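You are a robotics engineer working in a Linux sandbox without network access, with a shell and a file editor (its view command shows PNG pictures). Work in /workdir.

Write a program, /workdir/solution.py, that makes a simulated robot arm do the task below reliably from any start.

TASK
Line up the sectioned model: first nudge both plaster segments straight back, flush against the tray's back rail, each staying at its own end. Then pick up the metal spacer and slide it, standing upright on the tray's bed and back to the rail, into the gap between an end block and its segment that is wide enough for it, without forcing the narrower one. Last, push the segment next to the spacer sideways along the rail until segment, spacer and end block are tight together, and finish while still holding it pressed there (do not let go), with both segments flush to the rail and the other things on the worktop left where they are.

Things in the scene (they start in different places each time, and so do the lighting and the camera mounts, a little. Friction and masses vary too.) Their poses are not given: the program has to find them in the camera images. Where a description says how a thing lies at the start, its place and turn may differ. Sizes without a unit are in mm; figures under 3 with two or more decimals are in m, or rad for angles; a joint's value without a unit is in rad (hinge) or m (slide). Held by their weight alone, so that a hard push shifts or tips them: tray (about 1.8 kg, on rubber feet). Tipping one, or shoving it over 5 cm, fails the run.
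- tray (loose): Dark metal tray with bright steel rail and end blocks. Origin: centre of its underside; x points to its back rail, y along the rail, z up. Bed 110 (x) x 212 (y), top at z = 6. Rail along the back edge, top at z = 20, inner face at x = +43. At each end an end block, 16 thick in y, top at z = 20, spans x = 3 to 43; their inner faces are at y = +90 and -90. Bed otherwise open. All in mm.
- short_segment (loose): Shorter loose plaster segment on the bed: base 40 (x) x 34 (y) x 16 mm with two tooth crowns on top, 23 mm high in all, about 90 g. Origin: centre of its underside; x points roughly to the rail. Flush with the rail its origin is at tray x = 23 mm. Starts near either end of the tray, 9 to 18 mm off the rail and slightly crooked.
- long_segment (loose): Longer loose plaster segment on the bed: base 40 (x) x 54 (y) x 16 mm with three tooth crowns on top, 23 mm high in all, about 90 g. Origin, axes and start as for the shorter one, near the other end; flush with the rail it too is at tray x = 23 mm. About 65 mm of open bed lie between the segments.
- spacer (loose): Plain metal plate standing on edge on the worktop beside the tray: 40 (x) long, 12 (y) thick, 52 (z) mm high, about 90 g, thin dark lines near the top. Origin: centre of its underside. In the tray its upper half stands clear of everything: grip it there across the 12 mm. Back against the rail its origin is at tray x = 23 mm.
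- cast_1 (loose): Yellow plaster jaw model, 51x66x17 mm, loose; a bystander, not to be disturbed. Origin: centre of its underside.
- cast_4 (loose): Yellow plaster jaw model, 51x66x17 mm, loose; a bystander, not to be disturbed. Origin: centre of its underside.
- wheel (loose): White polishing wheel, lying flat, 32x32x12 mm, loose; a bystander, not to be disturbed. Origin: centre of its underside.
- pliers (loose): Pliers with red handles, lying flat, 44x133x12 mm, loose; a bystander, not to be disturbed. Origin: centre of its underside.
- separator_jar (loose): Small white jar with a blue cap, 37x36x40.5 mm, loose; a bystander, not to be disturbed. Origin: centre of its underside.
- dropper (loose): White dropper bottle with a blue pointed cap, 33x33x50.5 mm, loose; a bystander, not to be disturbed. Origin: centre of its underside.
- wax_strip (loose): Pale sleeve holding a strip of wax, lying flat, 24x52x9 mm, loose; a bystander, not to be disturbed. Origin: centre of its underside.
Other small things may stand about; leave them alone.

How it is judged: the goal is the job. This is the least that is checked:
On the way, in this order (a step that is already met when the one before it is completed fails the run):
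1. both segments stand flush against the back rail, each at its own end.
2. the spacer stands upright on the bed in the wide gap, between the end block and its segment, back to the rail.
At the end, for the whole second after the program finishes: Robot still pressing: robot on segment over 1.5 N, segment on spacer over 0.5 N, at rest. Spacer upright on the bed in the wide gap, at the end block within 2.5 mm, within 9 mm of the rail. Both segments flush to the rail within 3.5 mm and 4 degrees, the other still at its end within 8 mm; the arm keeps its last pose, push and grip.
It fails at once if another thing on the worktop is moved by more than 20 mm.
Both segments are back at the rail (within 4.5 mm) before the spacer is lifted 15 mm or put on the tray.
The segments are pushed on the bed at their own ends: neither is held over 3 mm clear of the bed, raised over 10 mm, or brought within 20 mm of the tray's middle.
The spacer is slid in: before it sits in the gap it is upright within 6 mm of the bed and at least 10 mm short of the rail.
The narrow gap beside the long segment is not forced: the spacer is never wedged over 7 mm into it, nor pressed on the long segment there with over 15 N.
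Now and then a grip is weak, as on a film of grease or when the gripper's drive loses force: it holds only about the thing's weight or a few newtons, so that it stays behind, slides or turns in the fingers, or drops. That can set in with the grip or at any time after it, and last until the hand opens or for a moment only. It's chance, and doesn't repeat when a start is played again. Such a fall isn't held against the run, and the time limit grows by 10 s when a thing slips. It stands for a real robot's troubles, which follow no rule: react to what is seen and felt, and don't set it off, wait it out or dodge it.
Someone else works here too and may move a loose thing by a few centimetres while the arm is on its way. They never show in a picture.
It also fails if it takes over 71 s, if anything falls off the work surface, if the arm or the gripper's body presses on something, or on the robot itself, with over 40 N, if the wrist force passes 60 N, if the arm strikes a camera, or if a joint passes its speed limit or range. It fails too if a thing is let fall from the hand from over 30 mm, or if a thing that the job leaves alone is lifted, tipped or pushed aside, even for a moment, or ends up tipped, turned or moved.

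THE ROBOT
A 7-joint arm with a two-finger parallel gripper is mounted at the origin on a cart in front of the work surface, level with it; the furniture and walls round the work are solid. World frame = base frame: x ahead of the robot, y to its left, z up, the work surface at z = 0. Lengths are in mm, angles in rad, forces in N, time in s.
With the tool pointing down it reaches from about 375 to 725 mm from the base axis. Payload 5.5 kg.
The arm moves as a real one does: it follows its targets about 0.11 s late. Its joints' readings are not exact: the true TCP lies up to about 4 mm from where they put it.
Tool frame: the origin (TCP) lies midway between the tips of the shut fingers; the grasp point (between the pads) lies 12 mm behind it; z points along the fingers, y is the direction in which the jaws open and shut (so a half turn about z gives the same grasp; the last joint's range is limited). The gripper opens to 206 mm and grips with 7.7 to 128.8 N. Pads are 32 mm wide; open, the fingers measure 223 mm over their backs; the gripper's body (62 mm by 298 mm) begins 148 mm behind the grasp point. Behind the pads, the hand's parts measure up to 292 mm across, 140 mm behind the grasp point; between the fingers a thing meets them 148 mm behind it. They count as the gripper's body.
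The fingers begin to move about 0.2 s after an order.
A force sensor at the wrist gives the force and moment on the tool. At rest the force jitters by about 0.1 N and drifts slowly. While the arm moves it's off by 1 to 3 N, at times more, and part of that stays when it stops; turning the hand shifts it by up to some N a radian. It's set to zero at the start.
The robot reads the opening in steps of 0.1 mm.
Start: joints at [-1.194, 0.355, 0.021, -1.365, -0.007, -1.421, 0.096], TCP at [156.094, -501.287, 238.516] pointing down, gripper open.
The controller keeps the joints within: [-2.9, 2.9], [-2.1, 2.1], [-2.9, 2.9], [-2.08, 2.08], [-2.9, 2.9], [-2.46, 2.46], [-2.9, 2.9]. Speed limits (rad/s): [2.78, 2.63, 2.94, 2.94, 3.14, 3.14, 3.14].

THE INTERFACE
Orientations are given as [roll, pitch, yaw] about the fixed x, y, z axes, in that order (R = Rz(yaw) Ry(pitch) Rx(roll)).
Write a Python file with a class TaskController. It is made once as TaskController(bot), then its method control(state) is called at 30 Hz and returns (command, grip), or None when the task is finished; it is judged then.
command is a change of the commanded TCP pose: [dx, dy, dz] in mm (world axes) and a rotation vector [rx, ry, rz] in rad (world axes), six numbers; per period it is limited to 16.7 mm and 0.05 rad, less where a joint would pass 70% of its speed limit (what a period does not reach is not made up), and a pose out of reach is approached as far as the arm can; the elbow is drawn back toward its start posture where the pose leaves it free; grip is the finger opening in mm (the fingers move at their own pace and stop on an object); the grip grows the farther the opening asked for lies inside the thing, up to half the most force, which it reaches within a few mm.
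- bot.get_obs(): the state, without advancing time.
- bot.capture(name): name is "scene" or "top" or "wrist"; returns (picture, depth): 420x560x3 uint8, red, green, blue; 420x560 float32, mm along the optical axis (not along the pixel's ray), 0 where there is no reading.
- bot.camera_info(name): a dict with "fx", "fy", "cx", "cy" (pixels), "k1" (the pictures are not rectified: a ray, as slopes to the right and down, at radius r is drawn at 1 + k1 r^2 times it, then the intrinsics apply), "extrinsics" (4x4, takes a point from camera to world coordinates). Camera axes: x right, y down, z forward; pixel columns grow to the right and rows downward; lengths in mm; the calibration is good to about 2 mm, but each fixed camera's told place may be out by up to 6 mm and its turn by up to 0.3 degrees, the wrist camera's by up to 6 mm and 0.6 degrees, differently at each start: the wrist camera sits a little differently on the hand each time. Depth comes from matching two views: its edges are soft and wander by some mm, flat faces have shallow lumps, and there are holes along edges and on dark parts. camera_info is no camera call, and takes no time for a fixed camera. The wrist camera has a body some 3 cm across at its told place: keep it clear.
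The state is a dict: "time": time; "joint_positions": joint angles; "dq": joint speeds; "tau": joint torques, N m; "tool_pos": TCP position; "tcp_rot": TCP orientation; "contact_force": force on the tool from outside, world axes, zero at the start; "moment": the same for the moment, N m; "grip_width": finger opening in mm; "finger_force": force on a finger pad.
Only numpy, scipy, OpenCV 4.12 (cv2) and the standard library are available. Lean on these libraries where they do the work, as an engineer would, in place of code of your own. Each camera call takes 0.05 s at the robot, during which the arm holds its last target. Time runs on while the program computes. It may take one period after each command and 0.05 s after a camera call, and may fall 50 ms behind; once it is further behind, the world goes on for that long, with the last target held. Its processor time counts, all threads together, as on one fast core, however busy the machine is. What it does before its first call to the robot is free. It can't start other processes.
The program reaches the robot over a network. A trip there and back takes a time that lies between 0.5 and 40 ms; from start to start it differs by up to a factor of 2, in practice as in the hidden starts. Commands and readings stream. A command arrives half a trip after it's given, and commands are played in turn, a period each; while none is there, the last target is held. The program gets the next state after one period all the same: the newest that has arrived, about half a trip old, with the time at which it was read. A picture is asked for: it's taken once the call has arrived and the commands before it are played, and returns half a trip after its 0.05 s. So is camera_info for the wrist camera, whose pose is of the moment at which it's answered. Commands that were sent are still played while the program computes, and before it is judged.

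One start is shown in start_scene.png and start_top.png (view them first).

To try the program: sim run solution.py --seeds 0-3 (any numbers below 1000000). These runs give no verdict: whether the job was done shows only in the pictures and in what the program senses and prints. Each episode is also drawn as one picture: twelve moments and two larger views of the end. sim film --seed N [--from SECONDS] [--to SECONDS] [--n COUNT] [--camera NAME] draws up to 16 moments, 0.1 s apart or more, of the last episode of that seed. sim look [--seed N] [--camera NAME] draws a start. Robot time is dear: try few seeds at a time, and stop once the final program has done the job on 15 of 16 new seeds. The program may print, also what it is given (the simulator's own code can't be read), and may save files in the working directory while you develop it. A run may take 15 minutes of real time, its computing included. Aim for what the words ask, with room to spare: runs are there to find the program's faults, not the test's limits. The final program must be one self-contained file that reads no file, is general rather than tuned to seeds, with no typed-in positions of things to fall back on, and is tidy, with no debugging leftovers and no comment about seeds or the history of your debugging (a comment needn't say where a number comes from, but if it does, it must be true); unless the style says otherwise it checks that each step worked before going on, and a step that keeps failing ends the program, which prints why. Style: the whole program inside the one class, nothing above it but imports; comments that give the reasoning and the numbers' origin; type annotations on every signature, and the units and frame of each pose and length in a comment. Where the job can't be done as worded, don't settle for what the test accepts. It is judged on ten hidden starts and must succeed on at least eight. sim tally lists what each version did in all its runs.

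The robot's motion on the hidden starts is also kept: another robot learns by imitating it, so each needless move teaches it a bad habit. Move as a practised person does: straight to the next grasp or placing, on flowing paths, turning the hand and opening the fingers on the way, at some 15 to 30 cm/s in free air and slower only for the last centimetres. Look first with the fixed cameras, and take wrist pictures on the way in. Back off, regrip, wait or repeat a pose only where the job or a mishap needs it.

View /workdir/start_scene.png

View /workdir/start_top.png

```bash
cd /workdir; ls -la; sim --help; sim run --help; sim look --help; sim film --help; nproc; python3 -c "import matplotlib; print(matplotlib.__version__)"; python3 --version
```

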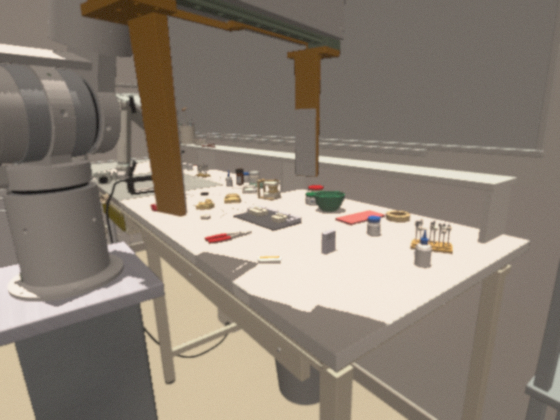

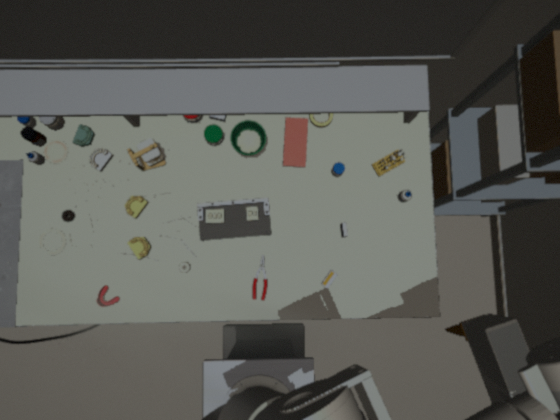

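```text
total 628
drwxr-xr-x  3 agent agent   4096 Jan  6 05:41 .
drwxr-xr-x 23 root  root    4096 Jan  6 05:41 ..
drwxr-xr-x  2 agent agent   4096 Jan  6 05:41 pics
-rw-r--r--  1 agent agent 339105 Jan  1  1970 start_scene.png
-rw-r--r--  1 agent agent 287338 Jan  1  1970 start_top.png
usage: sim [-h] {run,look,film,tally} ...

positional arguments:
  {run,look,film,tally}

options:
  -h, --help            show this help message and exit
usage: sim run [-h] [--seeds SEEDS] [--film] program

positional arguments:
  program

options:
  -h, --help     show this help message and exit
  --seeds SEEDS
  --film
usage: sim look [-h] [--seed SEED] [--camera CAMERA]

options:
  -h, --help       show this help message and exit
  --seed SEED
  --camera CAMERA
usage: sim film [-h] [--seed SEED] [--from START] [--to STOP] [--n N]
                [--camera CAMERA]

options:
  -h, --help       show this help message and exit
  --seed SEED
  --from START
  --to STOP
  --n N
  --camera CAMERA
4
Python 3.13.15
Traceback (most recent call last):
  File "<string>", line 1, in <module>
    import matplotlib; print(matplotlib.__version__)
    ^^^^^^^^^^^^^^^^^
ModuleNotFoundError: No module named 'matplotlib'
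```

```bash
cd /workdir; mkdir -p d; cat > probe0.py <<'E'
import numpy as np, pickle, time, os
class TaskController:
    def __init__(s, bot):
        s.bot=bot
    def control(s, st):
        out={'st':st}
        for n in ('top','scene','wrist'):
            out[n]=s.bot.capture(n)+(s.bot.camera_info(n),)
            print(n,out[n][2])
        print(st)
        k=len([f for f in os.listdir('d') if f.startswith('p0_')])
        pickle.dump(out,open(f'd/p0_{k}_{os.getpid()}.pk','wb'))
        return None
E
sim run probe0.py --seeds 0-5; ls d pics
```

```text
seed 0: ran (1.46 s)
  peaks (forces smoothed over 0.04 s; joint_speed as a share of its limit): {'wrist_N': 0.11, 'joint_speed': 0.0}
  printed:
    top {'fx': 462.32997305274176, 'fy': 462.32997305274176, 'cx': 278.36729130928893, 'cy': 216.1981930111177, 'k1': 0.030203069296244955, 'extrinsics': array([[ 2.66379233e-03, -9.94583564e-01,  1.03905911e-01,
             4.21691620e+02],
           [-9.99994838e-01, -2.83608442e-03, -1.51044702e-03,
            -2.98143705e+01],
           [ 1.79695171e-03, -1.03901351e-01, -9.94585984e-01,
             1.34740375e+03],
           [ 0.00000000e+00,  0.00000000e+00,  0.00000000e+00,
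             1.00000000e+00]])}
    scene {'fx': 348.9414528643582, 'fy': 348.9414528643582, 'cx': 278.4725528705529, 'cy': 212.4025567244763, 'k1': -0.022784397270953254, 'extrinsics': array([[ 7.79223437e-01, -1.99366051e-01,  5.94191899e-01,
            -5.89430731e+01],
           [-6.25974524e-01, -2.00531130e-01,  7.53620038e-01,
            -8.15015344e+02],
           [-3.10922779e-02, -9.59187387e-01, -2.81056625e-01,
             3.20822468e+02],
           [ 0.00000000e+00,  0.00000000e+00,  0.00000000e+00,
             1.00000000e+00]])}
    wrist {'fx': 299.85677991195416, 'fy': 299.85677991195416, 'cx': 278.1136248700581, 'cy': 212.60393390160183, 'k1': 0.01936304527751761, 'extrinsics': array([[-9.54815613e-01, -2.92097662e-01, -5.48279204e-02,
             1.93518364e+02],
           [-2.97198271e-01,  9.38783333e-01,  1.74238464e-01,
            -5.59510934e+02],
           [ 5.76889896e-04,  1.82660369e-01, -9.83175903e-01,
             4.95807892e+02],
           [ 0.00000000e+00,  0.00000000e+00,  0.00000000e+00,
             1.00000000e+00]])}
    {'time': 0.0, 'joint_positions': array([-1.19450566,  0.35517214,  0.02126891, -1.36592456, -0.00733184,
           -1.42151604,  0.09551055]), 'dq': array([-8.07276105e-04, -2.35201843e-04, -7.92456760e-04, -6.28986736e-04,
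            4.62171347e-04,  1.92629484e-03,  5.57761092e-05]), 'tau': array([-2.16515944e-02, -7.35287902e+01, -3.62025182e+00,  3.79341405e+01,
           -2.17304497e+00,  3.68024490e-02,  2.12243738e-02]), 'tool_pos': array([ 155.99964454, -500.88856092,  238.10403139]), 'tcp_rot': array([-3.14153663e+00,  9.51880519e-04, -1.26897701e+00]), 'contact_force': array([0., 0., 0.]), 'moment': array([-0.0016267 , -0.00105221, -0.00244682]), 'finger_force': 0.0, 'grip_width': 205.547}
seed 1: ran (1.47 s)
  peaks (forces smoothed over 0.04 s; joint_speed as a share of its limit): {'wrist_N': 0.11, 'joint_speed': 0.0}
  printed:
    top {'fx': 462.32997305274176, 'fy': 462.32997305274176, 'cx': 278.36729130928893, 'cy': 216.1981930111177, 'k1': 0.030203069296244955, 'extrinsics': array([[-1.92616130e-02, -9.96657760e-01,  7.93870245e-02,
             4.21467850e+02],
           [-9.99801740e-01,  1.87997499e-02, -6.56124310e-03,
            -4.05049650e+01],
           [ 5.04685765e-03, -7.94976654e-02, -9.96822276e-01,
             1.34292000e+03],
           [ 0.00000000e+00,  0.00000000e+00,  0.00000000e+00,
             1.00000000e+00]])}
    scene {'fx': 348.9414528643582, 'fy': 348.9414528643582, 'cx': 278.4725528705529, 'cy': 212.4025567244763, 'k1': -0.022784397270953254, 'extrinsics': array([[ 7.78441455e-01, -1.81189842e-01,  6.00998455e-01,
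            -4.27719701e+01],
           [-6.27709559e-01, -2.19965045e-01,  7.46723569e-01,
            -7.96630506e+02],
           [-3.10007290e-03, -9.58533056e-01, -2.84964505e-01,
             3.23491611e+02],
           [ 0.00000000e+00,  0.00000000e+00,  0.00000000e+00,
             1.00000000e+00]])}
    wrist {'fx': 299.85677991195416, 'fy': 299.85677991195416, 'cx': 278.1136248700581, 'cy': 212.60393390160183, 'k1': 0.01936304527751761, 'extrinsics': array([[-9.54815613e-01, -2.92097662e-01, -5.48279204e-02,
             1.93513163e+02],
           [-2.97198271e-01,  9.38783333e-01,  1.74238464e-01,
            -5.59512465e+02],
           [ 5.76889896e-04,  1.82660369e-01, -9.83175903e-01,
             4.95800871e+02],
           [ 0.00000000e+00,  0.00000000e+00,  0.00000000e+00,
             1.00000000e+00]])}
    {'time': 0.0, 'joint_positions': array([-1.1944988 ,  0.35517842,  0.02125935, -1.36593139, -0.00732991,
           -1.4214979 ,  0.095497  ]), 'dq': array([-6.96068771e-04,  4.72249691e-05,  6.58458904e-04,  2.89103998e-05,
            5.57632473e-04,  1.34904195e-03,  2.73651547e-04]), 'tau': array([-1.85691673e-02, -7.35058540e+01, -3.60922556e+00,  3.79614434e+01,
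           -2.15261371e+00,  4.56115508e-02,  2.08652548e-02]), 'tool_pos': array([ 156.00049956, -500.89179841,  238.09861237]), 'tcp_rot': array([-3.14153741e+00,  9.46822818e-04, -1.26896581e+00]), 'contact_force': array([0., 0., 0.]), 'moment': array([ 0.00241454, -0.00552436,  0.00163444]), 'finger_force': 0.0, 'grip_width': 205.547}
seed 2: ran (1.46 s)
  peaks (forces smoothed over 0.04 s; joint_speed as a share of its limit): {'wrist_N': 0.11, 'joint_speed': 0.0}
  printed:
    top {'fx': 462.32997305274176, 'fy': 462.32997305274176, 'cx': 278.36729130928893, 'cy': 216.1981930111177, 'k1': 0.030203069296244955, 'extrinsics': array([[-2.93254048e-02, -9.94484801e-01,  1.00697577e-01,
             4.07739773e+02],
           [-9.99552961e-01,  2.97625177e-02,  2.84094523e-03,
            -4.80295306e+01],
           [-5.82229027e-03, -1.00569250e-01, -9.94913025e-01,
             1.37178897e+03],
           [ 0.00000000e+00,  0.00000000e+00,  0.00000000e+00,
             1.00000000e+00]])}
    scene {'fx': 348.9414528643582, 'fy': 348.9414528643582, 'cx': 278.4725528705529, 'cy': 212.4025567244763, 'k1': -0.022784397270953254, 'extrinsics': array([[ 7.81245058e-01, -1.79037462e-01,  5.97998117e-01,
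            -6.36080294e+01],
           [-6.24210844e-01, -2.30392905e-01,  7.46511843e-01,
            -8.15315314e+02],
           [ 4.12093789e-03, -9.56485597e-01, -2.91750444e-01,
             3.29414633e+02],
           [ 0.00000000e+00,  0.00000000e+00,  0.00000000e+00,
             1.00000000e+00]])}
    wrist {'fx': 299.85677991195416, 'fy': 299.85677991195416, 'cx': 278.1136248700581, 'cy': 212.60393390160183, 'k1': 0.01936304527751761, 'extrinsics': array([[-9.54815613e-01, -2.92097662e-01, -5.48279204e-02,
             1.93507132e+02],
           [-2.97198271e-01,  9.38783333e-01,  1.74238464e-01,
            -5.59525969e+02],
           [ 5.76889896e-04,  1.82660369e-01, -9.83175903e-01,
             4.95795237e+02],
           [ 0.00000000e+00,  0.00000000e+00,  0.00000000e+00,
             1.00000000e+00]])}
    {'time': 0.0, 'joint_positions': array([-1.19448957,  0.35517865,  0.02126376, -1.3659252 , -0.00733737,
           -1.4214924 ,  0.09550157]), 'dq': array([ 4.27277443e-04,  3.50650227e-04,  2.93111835e-04, -1.18340592e-03,
            4.63752761e-04,  9.61006180e-04,  3.85729013e-05]), 'tau': array([-2.20653719e-02, -7.35269069e+01, -3.64350550e+00,  3.79338903e+01,
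           -2.16676136e+00,  3.83590952e-02, -3.58473609e-03]), 'tool_pos': array([ 156.00654047, -500.89680148,  238.10097694]), 'tcp_rot': array([-3.14154214e+00,  9.34835200e-04, -1.26895595e+00]), 'contact_force': array([0., 0., 0.]), 'moment': array([ 0.00060809,  0.00317247, -0.00172784]), 'finger_force': 0.0, 'grip_width': 205.547}
seed 3: ran (1.46 s)
  peaks (forces smoothed over 0.04 s; joint_speed as a share of its limit): {'wrist_N': 0.11, 'joint_speed': 0.0}
  printed:
    top {'fx': 462.32997305274176, 'fy': 462.32997305274176, 'cx': 278.36729130928893, 'cy': 216.1981930111177, 'k1': 0.030203069296244955, 'extrinsics': array([[-1.24790408e-02, -9.96131216e-01,  8.69877798e-02,
             4.22990083e+02],
           [-9.99915348e-01,  1.27521318e-02,  2.58441009e-03,
            -4.84556521e+01],
           [-3.68369119e-03, -8.69481652e-02, -9.96206026e-01,
             1.36670588e+03],
           [ 0.00000000e+00,  0.00000000e+00,  0.00000000e+00,
             1.00000000e+00]])}
    scene {'fx': 348.9414528643582, 'fy': 348.9414528643582, 'cx': 278.4725528705529, 'cy': 212.4025567244763, 'k1': -0.022784397270953254, 'extrinsics': array([[ 7.96122937e-01, -1.52079316e-01,  5.85713369e-01,
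            -5.40550480e+01],
           [-6.04584798e-01, -2.41157650e-01,  7.59157565e-01,
            -8.03639181e+02],
           [ 2.57970968e-02, -9.58496150e-01, -2.83935979e-01,
             3.33678638e+02],
           [ 0.00000000e+00,  0.00000000e+00,  0.00000000e+00,
             1.00000000e+00]])}
    wrist {'fx': 299.85677991195416, 'fy': 299.85677991195416, 'cx': 278.1136248700581, 'cy': 212.60393390160183, 'k1': 0.01936304527751761, 'extrinsics': array([[-9.54815613e-01, -2.92097662e-01, -5.48279204e-02,
             1.93514683e+02],
           [-2.97198271e-01,  9.38783333e-01,  1.74238464e-01,
            -5.59514615e+02],
           [ 5.76889896e-04,  1.82660369e-01, -9.83175903e-01,
             4.95803528e+02],
           [ 0.00000000e+00,  0.00000000e+00,  0.00000000e+00,
             1.00000000e+00]])}
    {'time': 0.0, 'joint_positions': array([-1.19449622,  0.35517742,  0.02125691, -1.36592598, -0.00732068,
           -1.42150152,  0.09550373]), 'dq': array([ 3.03135372e-05,  5.00741456e-04, -3.12711667e-04, -1.00634052e-03,
            9.53116639e-05,  3.09067480e-04, -6.06004988e-05]), 'tau': array([ 1.22083390e-03, -7.35171123e+01, -3.63153077e+00,  3.79129437e+01,
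           -2.16735766e+00,  5.16718323e-02,  2.56521346e-02]), 'tool_pos': array([ 156.00485932, -500.89097323,  238.10062408]), 'tcp_rot': array([-3.14152894e+00,  9.44848487e-04, -1.26897366e+00]), 'contact_force': array([0., 0., 0.]), 'moment': array([-0.00160698, -0.002234  , -0.00341617]), 'finger_force': 0.0, 'grip_width': 205.547}
seed 4: ran (1.46 s)
  peaks (forces smoothed over 0.04 s; joint_speed as a share of its limit): {'wrist_N': 0.11, 'joint_speed': 0.0}
  printed:
    top {'fx': 462.32997305274176, 'fy': 462.32997305274176, 'cx': 278.36729130928893, 'cy': 216.1981930111177, 'k1': 0.030203069296244955, 'extrinsics': array([[-3.28301213e-02, -9.93836505e-01,  1.05882885e-01,
             4.23657924e+02],
           [-9.99446995e-01,  3.20851546e-02, -8.73198873e-03,
            -4.22982393e+01],
           [ 5.28090043e-03, -1.06111003e-01, -9.94340267e-01,
             1.33951774e+03],
           [ 0.00000000e+00,  0.00000000e+00,  0.00000000e+00,
             1.00000000e+00]])}
    scene {'fx': 348.9414528643582, 'fy': 348.9414528643582, 'cx': 278.4725528705529, 'cy': 212.4025567244763, 'k1': -0.022784397270953254, 'extrinsics': array([[ 7.77788638e-01, -1.94729576e-01,  5.97599554e-01,
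            -4.75668924e+01],
           [-6.28512734e-01, -2.47128286e-01,  7.37495324e-01,
            -7.92829534e+02],
           [ 4.07160166e-03, -9.49214413e-01, -3.14603592e-01,
             3.45146550e+02],
           [ 0.00000000e+00,  0.00000000e+00,  0.00000000e+00,
             1.00000000e+00]])}
    wrist {'fx': 299.85677991195416, 'fy': 299.85677991195416, 'cx': 278.1136248700581, 'cy': 212.60393390160183, 'k1': 0.01936304527751761, 'extrinsics': array([[-9.54815613e-01, -2.92097662e-01, -5.48279204e-02,
             1.93513162e+02],
           [-2.97198271e-01,  9.38783333e-01,  1.74238464e-01,
            -5.59509023e+02],
           [ 5.76889896e-04,  1.82660369e-01, -9.83175903e-01,
             4.95800068e+02],
           [ 0.00000000e+00,  0.00000000e+00,  0.00000000e+00,
             1.00000000e+00]])}
    {'time': 0.0, 'joint_positions': array([-1.19449718,  0.35517871,  0.02126182, -1.36592048, -0.00732848,
           -1.42150198,  0.09548885]), 'dq': array([-2.66666803e-04, -2.57955429e-04, -5.11766801e-04, -4.49631115e-04,
            3.86981744e-04,  6.19450716e-04, -6.25722793e-05]), 'tau': array([-1.38343238e-02, -7.35454692e+01, -3.63991239e+00,  3.79380965e+01,
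           -2.17779161e+00,  6.85541154e-02, -9.14102391e-03]), 'tool_pos': array([ 156.00466312, -500.89458616,  238.10218923]), 'tcp_rot': array([-3.14153452e+00,  9.40515881e-04, -1.26895402e+00]), 'contact_force': array([0., 0., 0.]), 'moment': array([ 0.00634525, -0.00455743,  0.00681408]), 'finger_force': 0.0, 'grip_width': 205.547}
seed 5: ran (1.47 s)
  peaks (forces smoothed over 0.04 s; joint_speed as a share of its limit): {'wrist_N': 0.11, 'joint_speed': 0.0}
  printed:
    top {'fx': 462.32997305274176, 'fy': 462.32997305274176, 'cx': 278.36729130928893, 'cy': 216.1981930111177, 'k1': 0.030203069296244955, 'extrinsics': array([[-1.98094674e-02, -9.93538630e-01,  1.11752294e-01,
             3.98077047e+02],
           [-9.99802160e-01,  1.94845028e-02, -3.99939930e-03,
            -4.21137107e+01],
           [ 1.79611981e-03, -1.11809411e-01, -9.93728046e-01,
             1.36952594e+03],
           [ 0.00000000e+00,  0.00000000e+00,  0.00000000e+00,
             1.00000000e+00]])}
    scene {'fx': 348.9414528643582, 'fy': 348.9414528643582, 'cx': 278.4725528705529, 'cy': 212.4025567244763, 'k1': -0.022784397270953254, 'extrinsics': array([[ 7.69740745e-01, -1.77881002e-01,  6.13072209e-01,
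            -5.20403204e+01],
           [-6.38214668e-01, -1.94191057e-01,  7.44964342e-01,
            -7.87355566e+02],
           [-1.34618634e-02, -9.64701085e-01, -2.63003033e-01,
             3.22089444e+02],
           [ 0.00000000e+00,  0.00000000e+00,  0.00000000e+00,
             1.00000000e+00]])}
    wrist {'fx': 299.85677991195416, 'fy': 299.85677991195416, 'cx': 278.1136248700581, 'cy': 212.60393390160183, 'k1': 0.01936304527751761, 'extrinsics': array([[-9.54815613e-01, -2.92097662e-01, -5.48279204e-02,
             1.93510353e+02],
           [-2.97198271e-01,  9.38783333e-01,  1.74238464e-01,
            -5.59525126e+02],
           [ 5.76889896e-04,  1.82660369e-01, -9.83175903e-01,
             4.95799685e+02],
           [ 0.00000000e+00,  0.00000000e+00,  0.00000000e+00,
             1.00000000e+00]])}
    {'time': 0.0, 'joint_positions': array([-1.1944957 ,  0.35517144,  0.02126004, -1.36593644, -0.00732718,
           -1.4215106 ,  0.09548677]), 'dq': array([-4.19796926e-04, -5.94364269e-04,  6.86236873e-05, -6.40841832e-04,
            4.30524854e-04, -1.87362217e-04, -5.03492853e-04]), 'tau': array([-4.26769867e-03, -7.35510400e+01, -3.61889102e+00,  3.79023864e+01,
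           -2.18193050e+00,  3.26629310e-02,  3.05842839e-02]), 'tool_pos': array([ 156.00050906, -500.88343133,  238.10024214]), 'tcp_rot': array([-3.14153564e+00,  9.57799420e-04, -1.26895221e+00]), 'contact_force': array([0., 0., 0.]), 'moment': array([-0.00053625,  0.00143536,  0.0023009 ]), 'finger_force': 0.0, 'grip_width': 205.547}
6 run
d:
p0_0_876.pk
p0_1_874.pk
p0_2_881.pk
p0_3_879.pk
p0_4_920.pk
p0_5_919.pk

pics:
```

```bash
cd /workdir; cat > u.py <<'E'
import numpy as np, cv2, pickle, glob
def cloud(dep,ci):
    h,w=dep.shape
    u,v=np.meshgrid(np.arange(w),np.arange(h))
    x=(u-ci['cx'])/ci['fx'];y=(v-ci['cy'])/ci['fy']
    xu,yu=x.copy(),y.copy()
    for _ in range(5):
        f=1+ci['k1']*(xu**2+yu**2);xu=x/f;yu=y/f
    P=np.stack([xu*dep,yu*dep,dep],-1)
    E=ci['extrinsics']
    return P@E[:3,:3].T+E[:3,3]
def hv(z,lo,hi,valid=None):
    g=np.clip((z-lo)/(hi-lo)*255,0,255).astype(np.uint8)
    c=cv2.applyColorMap(g,cv2.COLORMAP_TURBO)
    if valid is not None:c[~valid]=0
    return c
E
cat > v0.py <<'E'
from u import *
rows=[]
for f in sorted(glob.glob('d/p0_*')):
    o=pickle.load(open(f,'rb'))
    im,dep,ci=o['top'];P=cloud(dep,ci)
    sl=(slice(100,330),slice(110,450))
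    rows.append(cv2.resize(np.hstack([im[sl][...,::-1],hv(P[...,2],-10,60,dep>0)[sl]]),None,fx=2,fy=2,interpolation=cv2.INTER_NEAREST))
cv2.imwrite('a.png',np.vstack(rows[:3]));cv2.imwrite('b.png',np.vstack(rows[3:]))
im,dep,ci=o['wrist'];P=cloud(dep,ci)
a=np.hstack([im[...,::-1],hv(P[...,2],-10,400,dep>0)])
im,dep,ci=o['scene'];P=cloud(dep,ci)
cv2.imwrite('c.png',np.vstack([a,np.hstack([im[...,::-1],hv(P[...,2],-10,60,dep>0)])]))
E
python3 v0.py
```

View /workdir/a.png

View /workdir/b.png

View /workdir/c.png

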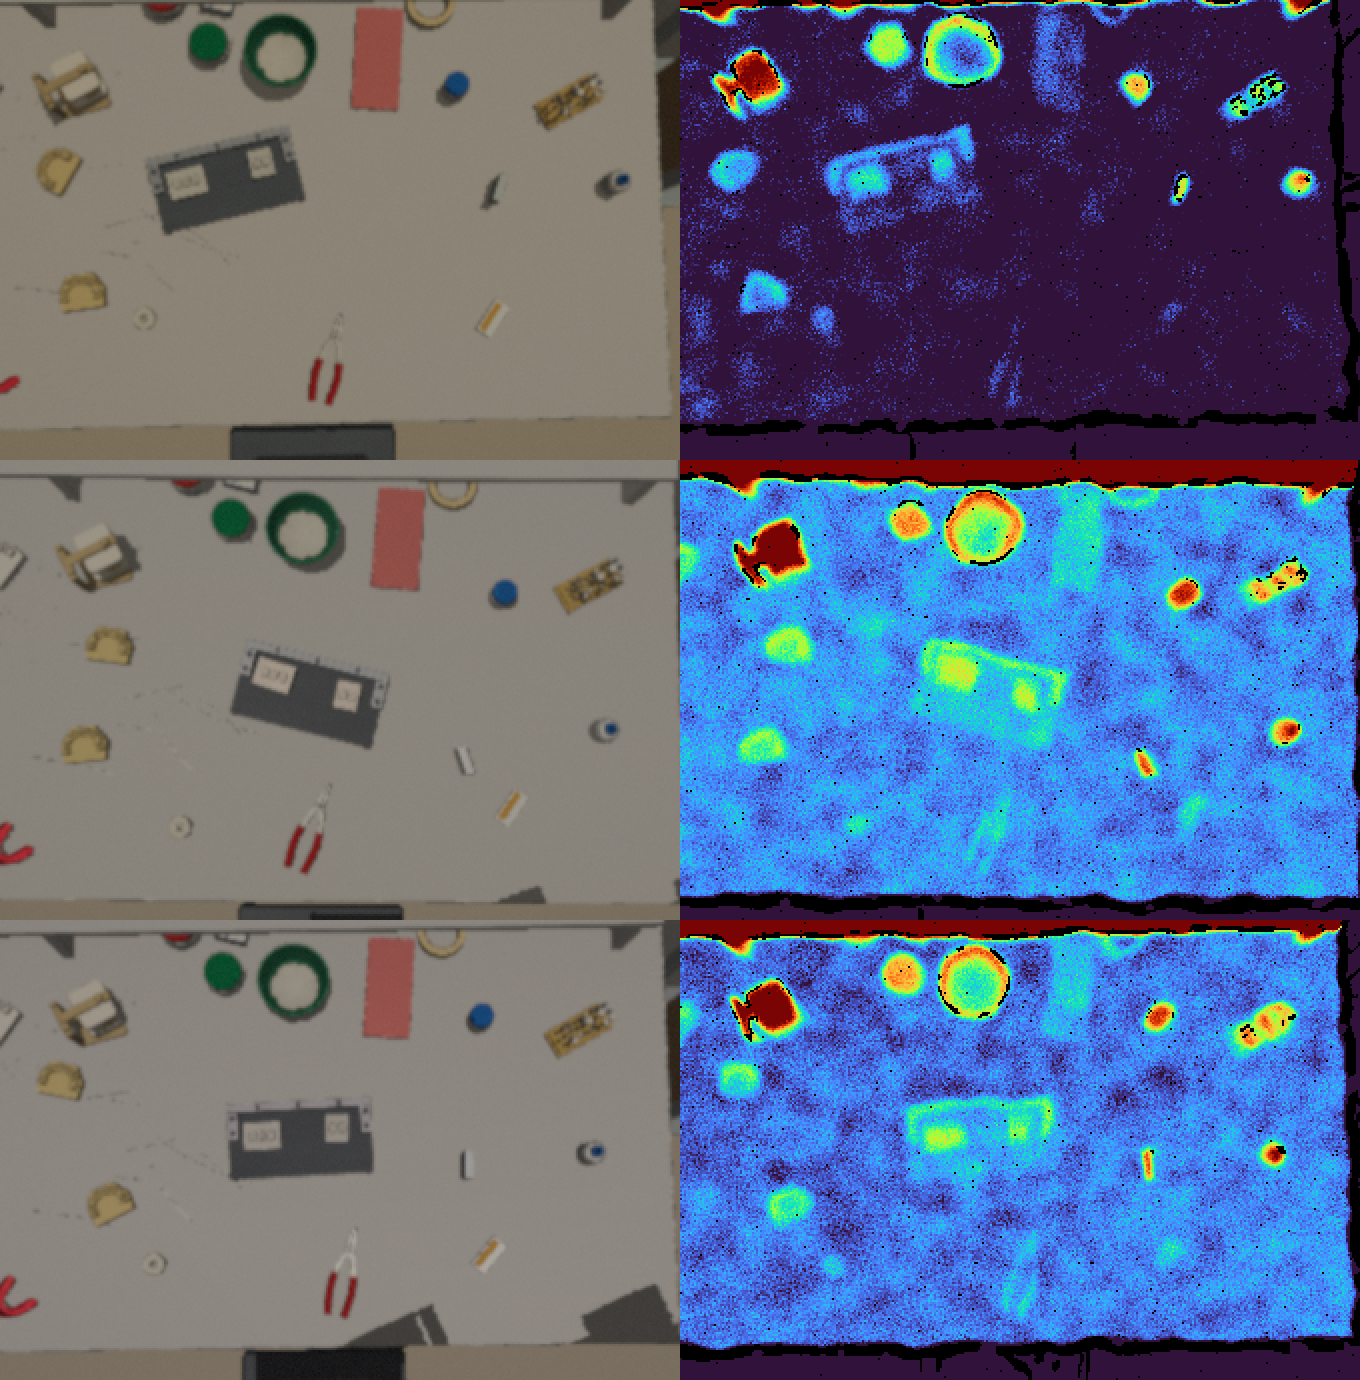

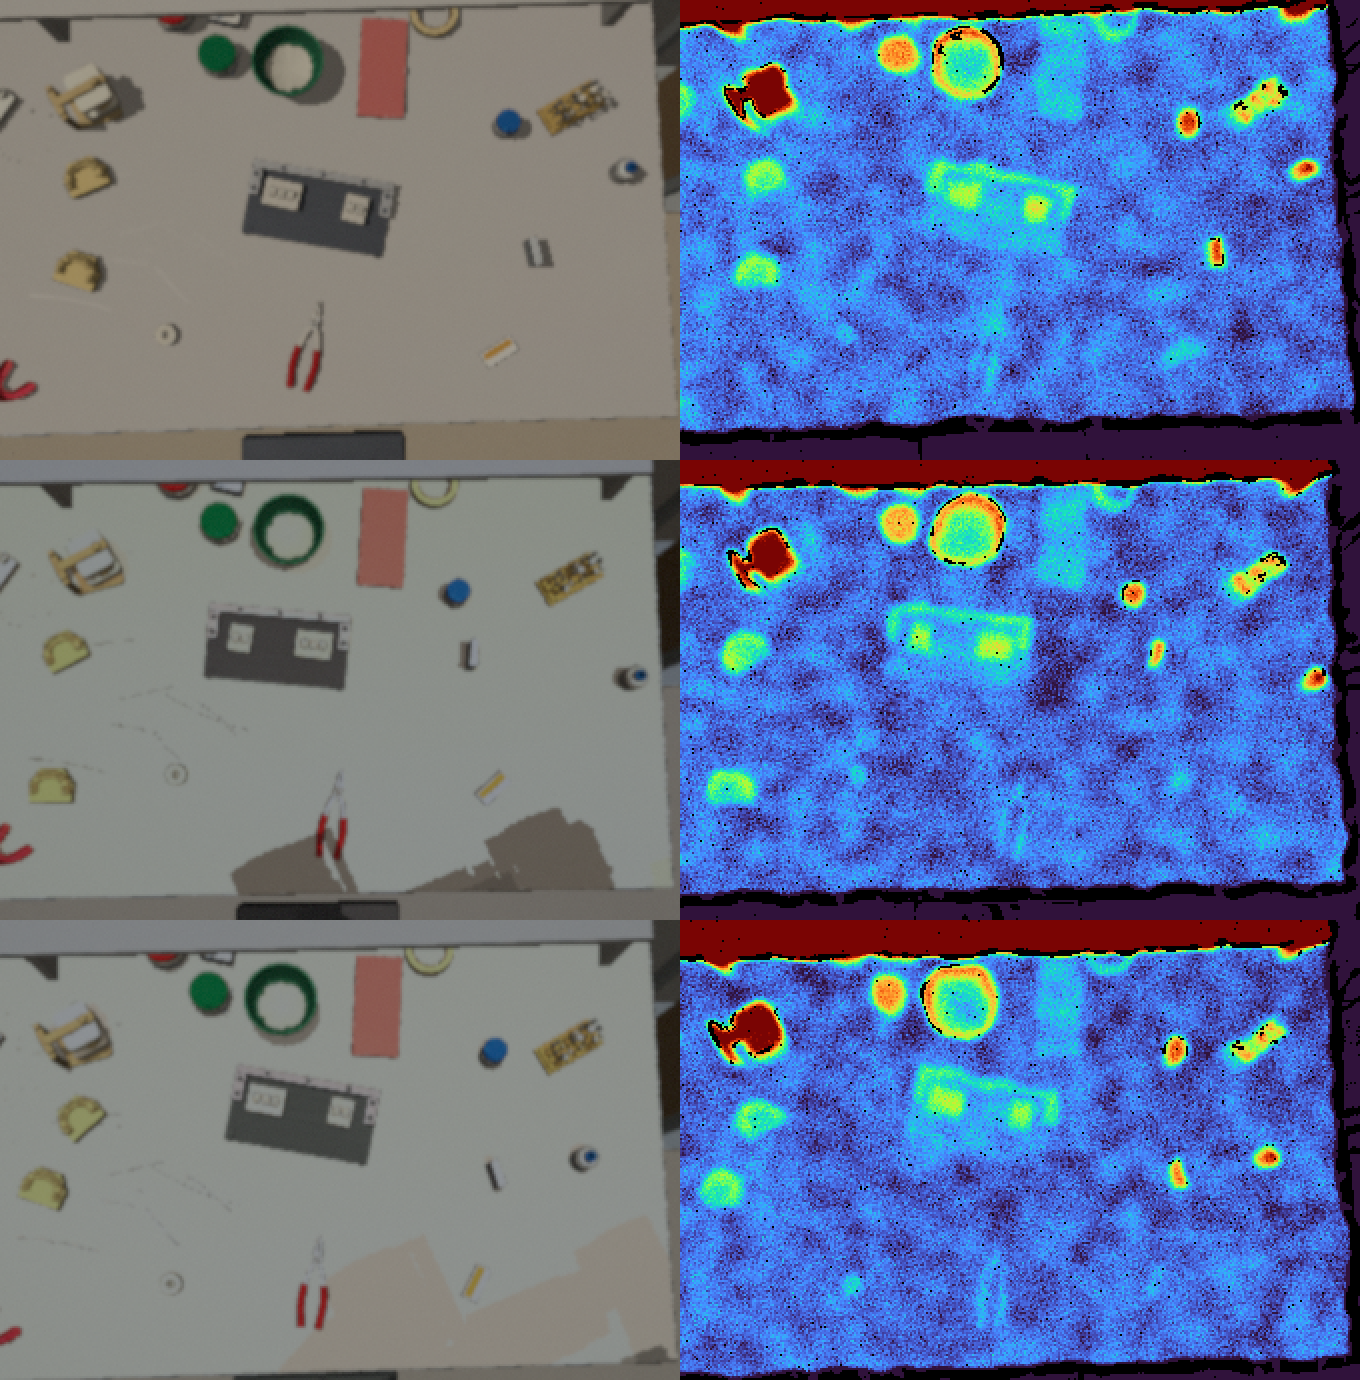

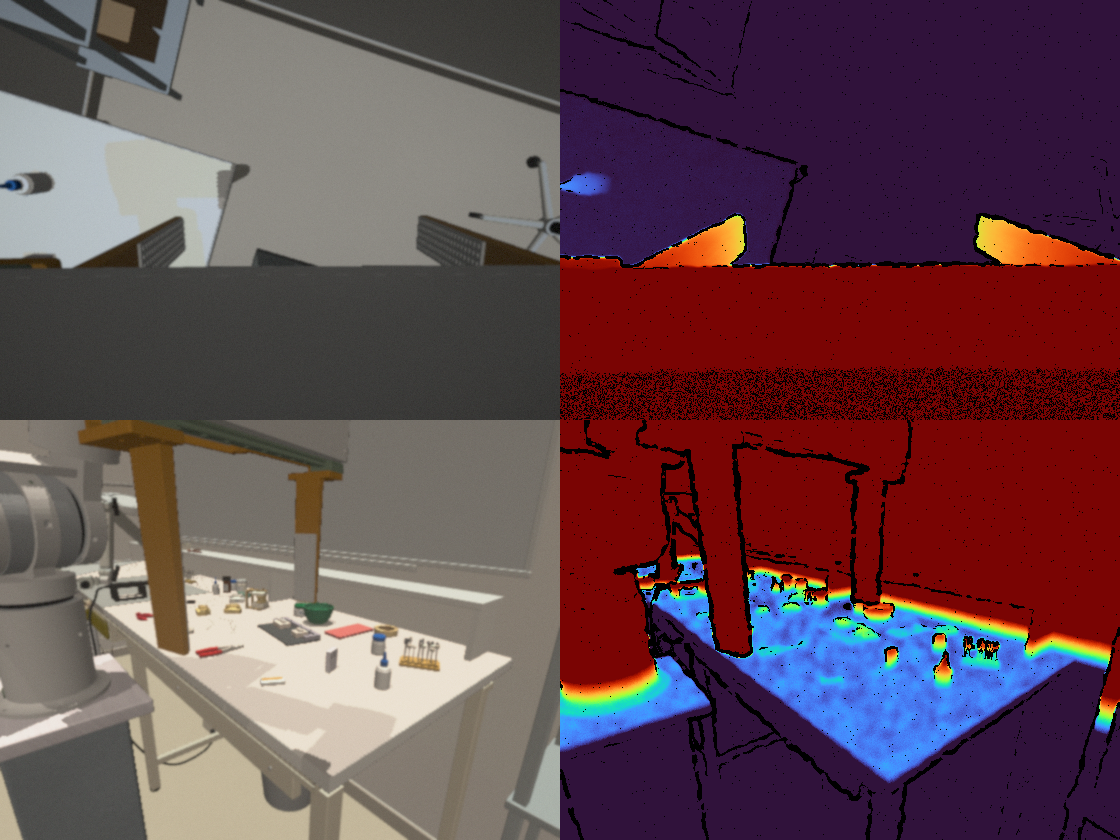

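```bash
cd /workdir; cat > probe1.py <<'E'
import numpy as np, pickle, time, os, cv2
from scipy.spatial.transform import Rotation as Ro
from scipy import ndimage as ndi
def cloud(dep,ci):
    h,w=dep.shape
    u,v=np.meshgrid(np.arange(w),np.arange(h))
    x=(u-ci['cx'])/ci['fx'];y=(v-ci['cy'])/ci['fy']
    f=1+ci['k1']*(x*x+y*y);x=x/f;y=y/f
    P=np.stack([x*dep,y*dep,dep],-1)
    E=ci['extrinsics']
    return P@E[:3,:3].T+E[:3,3]
def find(im,dep,ci):
    P=cloud(dep,ci)
    ws=(P[...,0]>300)&(P[...,0]<780)&(abs(P[...,1])<480)&(dep>0)
    z0=np.median(P[...,2][ws]);H=ci['extrinsics'][2,3]
    P=cloud(dep*H/(H-z0),ci)
    g=im.max(2).astype(float);t=np.median(g[ws])
    m=((g<0.62*t)&ws&(im.min(2)>0.6*g)).astype(np.uint8)
    n,l,st,c=cv2.connectedComponentsWithStats(m)
    best=None
    for i in range(1,n):
        if st[i,4]<500:continue
        (cx,cy),(a,b),an=cv2.minAreaRect(P[l==i][:,:2].astype(np.float32))
        if a>b:a,b,an=b,a,an+90
        an=(an+90)%180-90
        e=abs(a-100)+abs(b-212)
        if best is None or e<best[0]:best=(e,cx,cy,np.radians(an))
    m=((P[...,2]>22)&ws).astype(np.uint8)
    n,l,st,c=cv2.connectedComponentsWithStats(m);sp=None
    for i in range(1,n):
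        if st[i,4]<20:continue
        (cx,cy),(a,b),an=cv2.minAreaRect(P[l==i][:,:2].astype(np.float32))
        if a<b:a,b,an=b,a,an+90
        an=(an+90)%180-90
        e=abs(a-40)+abs(b-14)
        if sp is None or e<sp[0]:sp=(e,cx,cy,np.radians(an))
    return best,sp
class TaskController:
    def __init__(s, bot):
        s.bot=bot;s.g=s.run();s.log=[];s.pics=[];s.grip=206
    def control(s, st):
        s.st=st;s.log.append((st,getattr(s,'p',None)))
        r=next(s.g,None)
        if r is None: pickle.dump((s.log,s.pics),open(f'd/p1_{int(s.tr[1])}_{int(s.tr[2])}.pk','wb'))
        return r
    def snap(s,tag,n='wrist'):
        t0=s.bot.get_obs()['time'];im,d=s.bot.capture(n);o=s.bot.get_obs();ci=s.bot.camera_info(n);o2=s.bot.get_obs()
        s.pics.append(dict(tag=tag,im=im,dep=d,ci=ci,t0=t0,o=o,o2=o2,st=s.st));print(tag,s.st['time'],t0,o['time'],o2['time'])
    def to(s,p,yaw):
        d=np.r_[p-s.p,0,0,yaw-s.yaw];s.p=p.copy();s.yaw=yaw;return d,s.grip
    def move(s,p,yaw,T,snaps=()):
        p0=s.p.copy();y0=s.yaw;n=int(T*30);p=np.array(p,float)
        for i in range(1,n+1):
            u=i/n;u=u**3*(10-15*u+6*u*u)
            if i in snaps:s.snap('moving')
            yield s.to(p0+(p-p0)*u,y0+(yaw-y0)*u)
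    def wait(s,T):
        for i in range(int(T*30)):yield s.to(s.p,s.yaw)
    def run(s):
        s.p=s.st['tool_pos'].copy();s.yaw=s.st['tcp_rot'][2]
        s.snap('top','top');s.snap('start')
        q=s.pics[0];tr,sp=find(q['im'],q['dep'],q['ci']);s.tr=tr;print(tr,sp)
        c=np.array(tr[1:3]);a=tr[3];R=np.array([[np.cos(a),-np.sin(a)],[np.sin(a),np.cos(a)]])
        T=lambda x,y,z:np.r_[c+R@[x,y],z]
        s.grip=100
        yield from s.move(T(-40,0,110),a,3,(60,70));yield from s.wait(.4);s.snap('hi')
        yield from s.move(T(-40,0,40),a,1);yield from s.wait(.4);s.snap('lo')
        s.grip=0
        yield from s.wait(1.2);s.snap('closed')
        for i in range(150):
            if i==6:f0=s.st['contact_force'][2]
            if i>6 and s.st['contact_force'][2]-f0>6:break
            yield s.to(s.p+[0,0,-1 if s.p[2]>16 else -.15],a)
        yield from s.wait(.6);s.snap('touch');print(s.p,s.st['tool_pos'],s.st['contact_force'])
        s.grip=50
        yield from s.move(s.p+[0,0,90],a,1)
        yield from s.move([sp[1]-10,sp[2],110],sp[3],2,(40,));yield from s.wait(.4);s.snap('sp_hi')
        yield from s.move([sp[1],sp[2],68],sp[3],1);yield from s.wait(.4);s.snap('sp_lo');s.snap('top2','top');s.snap('scene','scene')
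E
sim run probe1.py --seeds 0-2; ls d pics
```

```text
seed 0: ran (16.97 s, 0.11 s of it while the program computed)
  peaks (forces smoothed over 0.04 s; joint_speed as a share of its limit): {'wrist_N': 16.32, 'joint_speed': 0.32}
  printed:
    top 0.0 0.0 0.05 0.05
    start 0.0 0.05 0.1083 0.1083
    (3.8715438842773438, 555.8814086914062, 10.134246826171875, np.float64(-0.2521558151758635)) (8.392108917236328, 460.0479431152344, -212.84730529785156, np.float64(0.3680727645197342))
    moving 2.1333 2.1333 2.1833 2.1833
    moving 2.5167 2.5167 2.575 2.575
    hi 3.675 3.675 3.725 3.725
    lo 5.125 5.125 5.1833 5.1833
    closed 6.3833 6.3833 6.4333 6.4333
    touch 10.5 10.5 10.5583 10.5583
    [517.14633616  20.11393398   4.        ] [517.2794427   19.71116346   4.80519127] [-6.3917845   0.68336269 15.25875026]
    moving 12.8583 12.8583 12.9083 12.9083
    sp_hi 14.0083 14.0083 14.0667 14.0667
    sp_lo 15.4667 15.4667 15.5167 15.5167
    top2 15.4667 15.5167 15.575 15.575
    scene 15.4667 15.575 15.625 15.625
seed 1: ran (17.0 s, 0.07 s of it while the program computed)
  peaks (forces smoothed over 0.04 s; joint_speed as a share of its limit): {'wrist_N': 14.23, 'joint_speed': 0.28}
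  printed:
    top 0.0 0.0 0.05 0.05
    start 0.0 0.05 0.1083 0.1083
    (8.30499267578125, 605.7152099609375, 111.51325988769531, np.float64(0.23096817159638386)) (4.305178642272949, 583.8151245117188, -284.1438293457031, np.float64(-0.37124971596311696))
    moving 2.1417 2.1417 2.2 2.2
    moving 2.5333 2.5333 2.5833 2.5917
    hi 3.6917 3.6917 3.7417 3.75
    lo 5.15 5.15 5.2 5.2083
    closed 6.4083 6.4083 6.4583 6.4583
    touch 10.5583 10.5583 10.6167 10.6167
    [566.77740127 102.35645618   3.85      ] [566.91331451 101.9573829    4.70900614] [-4.66896342  1.50397653 13.01321888]
    moving 12.9167 12.9167 12.975 12.975
    sp_hi 14.075 14.075 14.125 14.1333
    sp_lo 15.5333 15.5333 15.5833 15.5917
    top2 15.5333 15.5917 15.6417 15.6417
    scene 15.5333 15.6417 15.7 15.7
seed 2: stopped at 14.79 s: the force at the wrist passed 60 N (14.79 s, 0.07 s of it while the program computed)
  peaks (forces smoothed over 0.04 s; joint_speed as a share of its limit): {'wrist_N': 62.62, 'joint_speed': 0.76}
  printed:
    top 0.0 0.0 0.05 0.05
    start 0.0 0.05 0.1083 0.1083
    (0.37223052978515625, 579.0270385742188, -16.071083068847656, np.float64(-0.2120428833629265)) (3.8784255981445312, 768.5974731445312, 462.662109375, np.float64(-1.2482126839596697))
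    moving 2.15 2.15 2.2 2.2083
    moving 2.5417 2.5417 2.5917 2.5917
    hi 3.6917 3.6917 3.7417 3.75
    lo 5.15 5.15 5.2 5.2
    closed 6.4 6.4 6.4583 6.4583
    touch 10.5583 10.5583 10.6083 10.6167
    [539.92291798  -7.65278441   3.85      ] [540.04893031  -8.05847615   4.76284545] [-5.15621444  1.73952285 15.9088824 ]
    moving 12.9167 12.9167 12.9667 12.9667
    sp_hi 14.0667 14.0667 14.125 14.125
seed 0 drawn, picture: /workdir/pics/film_9_0.png
seed 1 drawn, picture: /workdir/pics/film_9_1.png
seed 2 drawn, picture: /workdir/pics/film_9_2.png
3 run
d:
p0_0_876.pk
p0_1_874.pk
p0_2_881.pk
p0_3_879.pk
p0_4_920.pk
p0_5_919.pk
p1_555_10.pk
p1_605_111.pk

pics:
film_9_0.png
film_9_1.png
film_9_2.png
```

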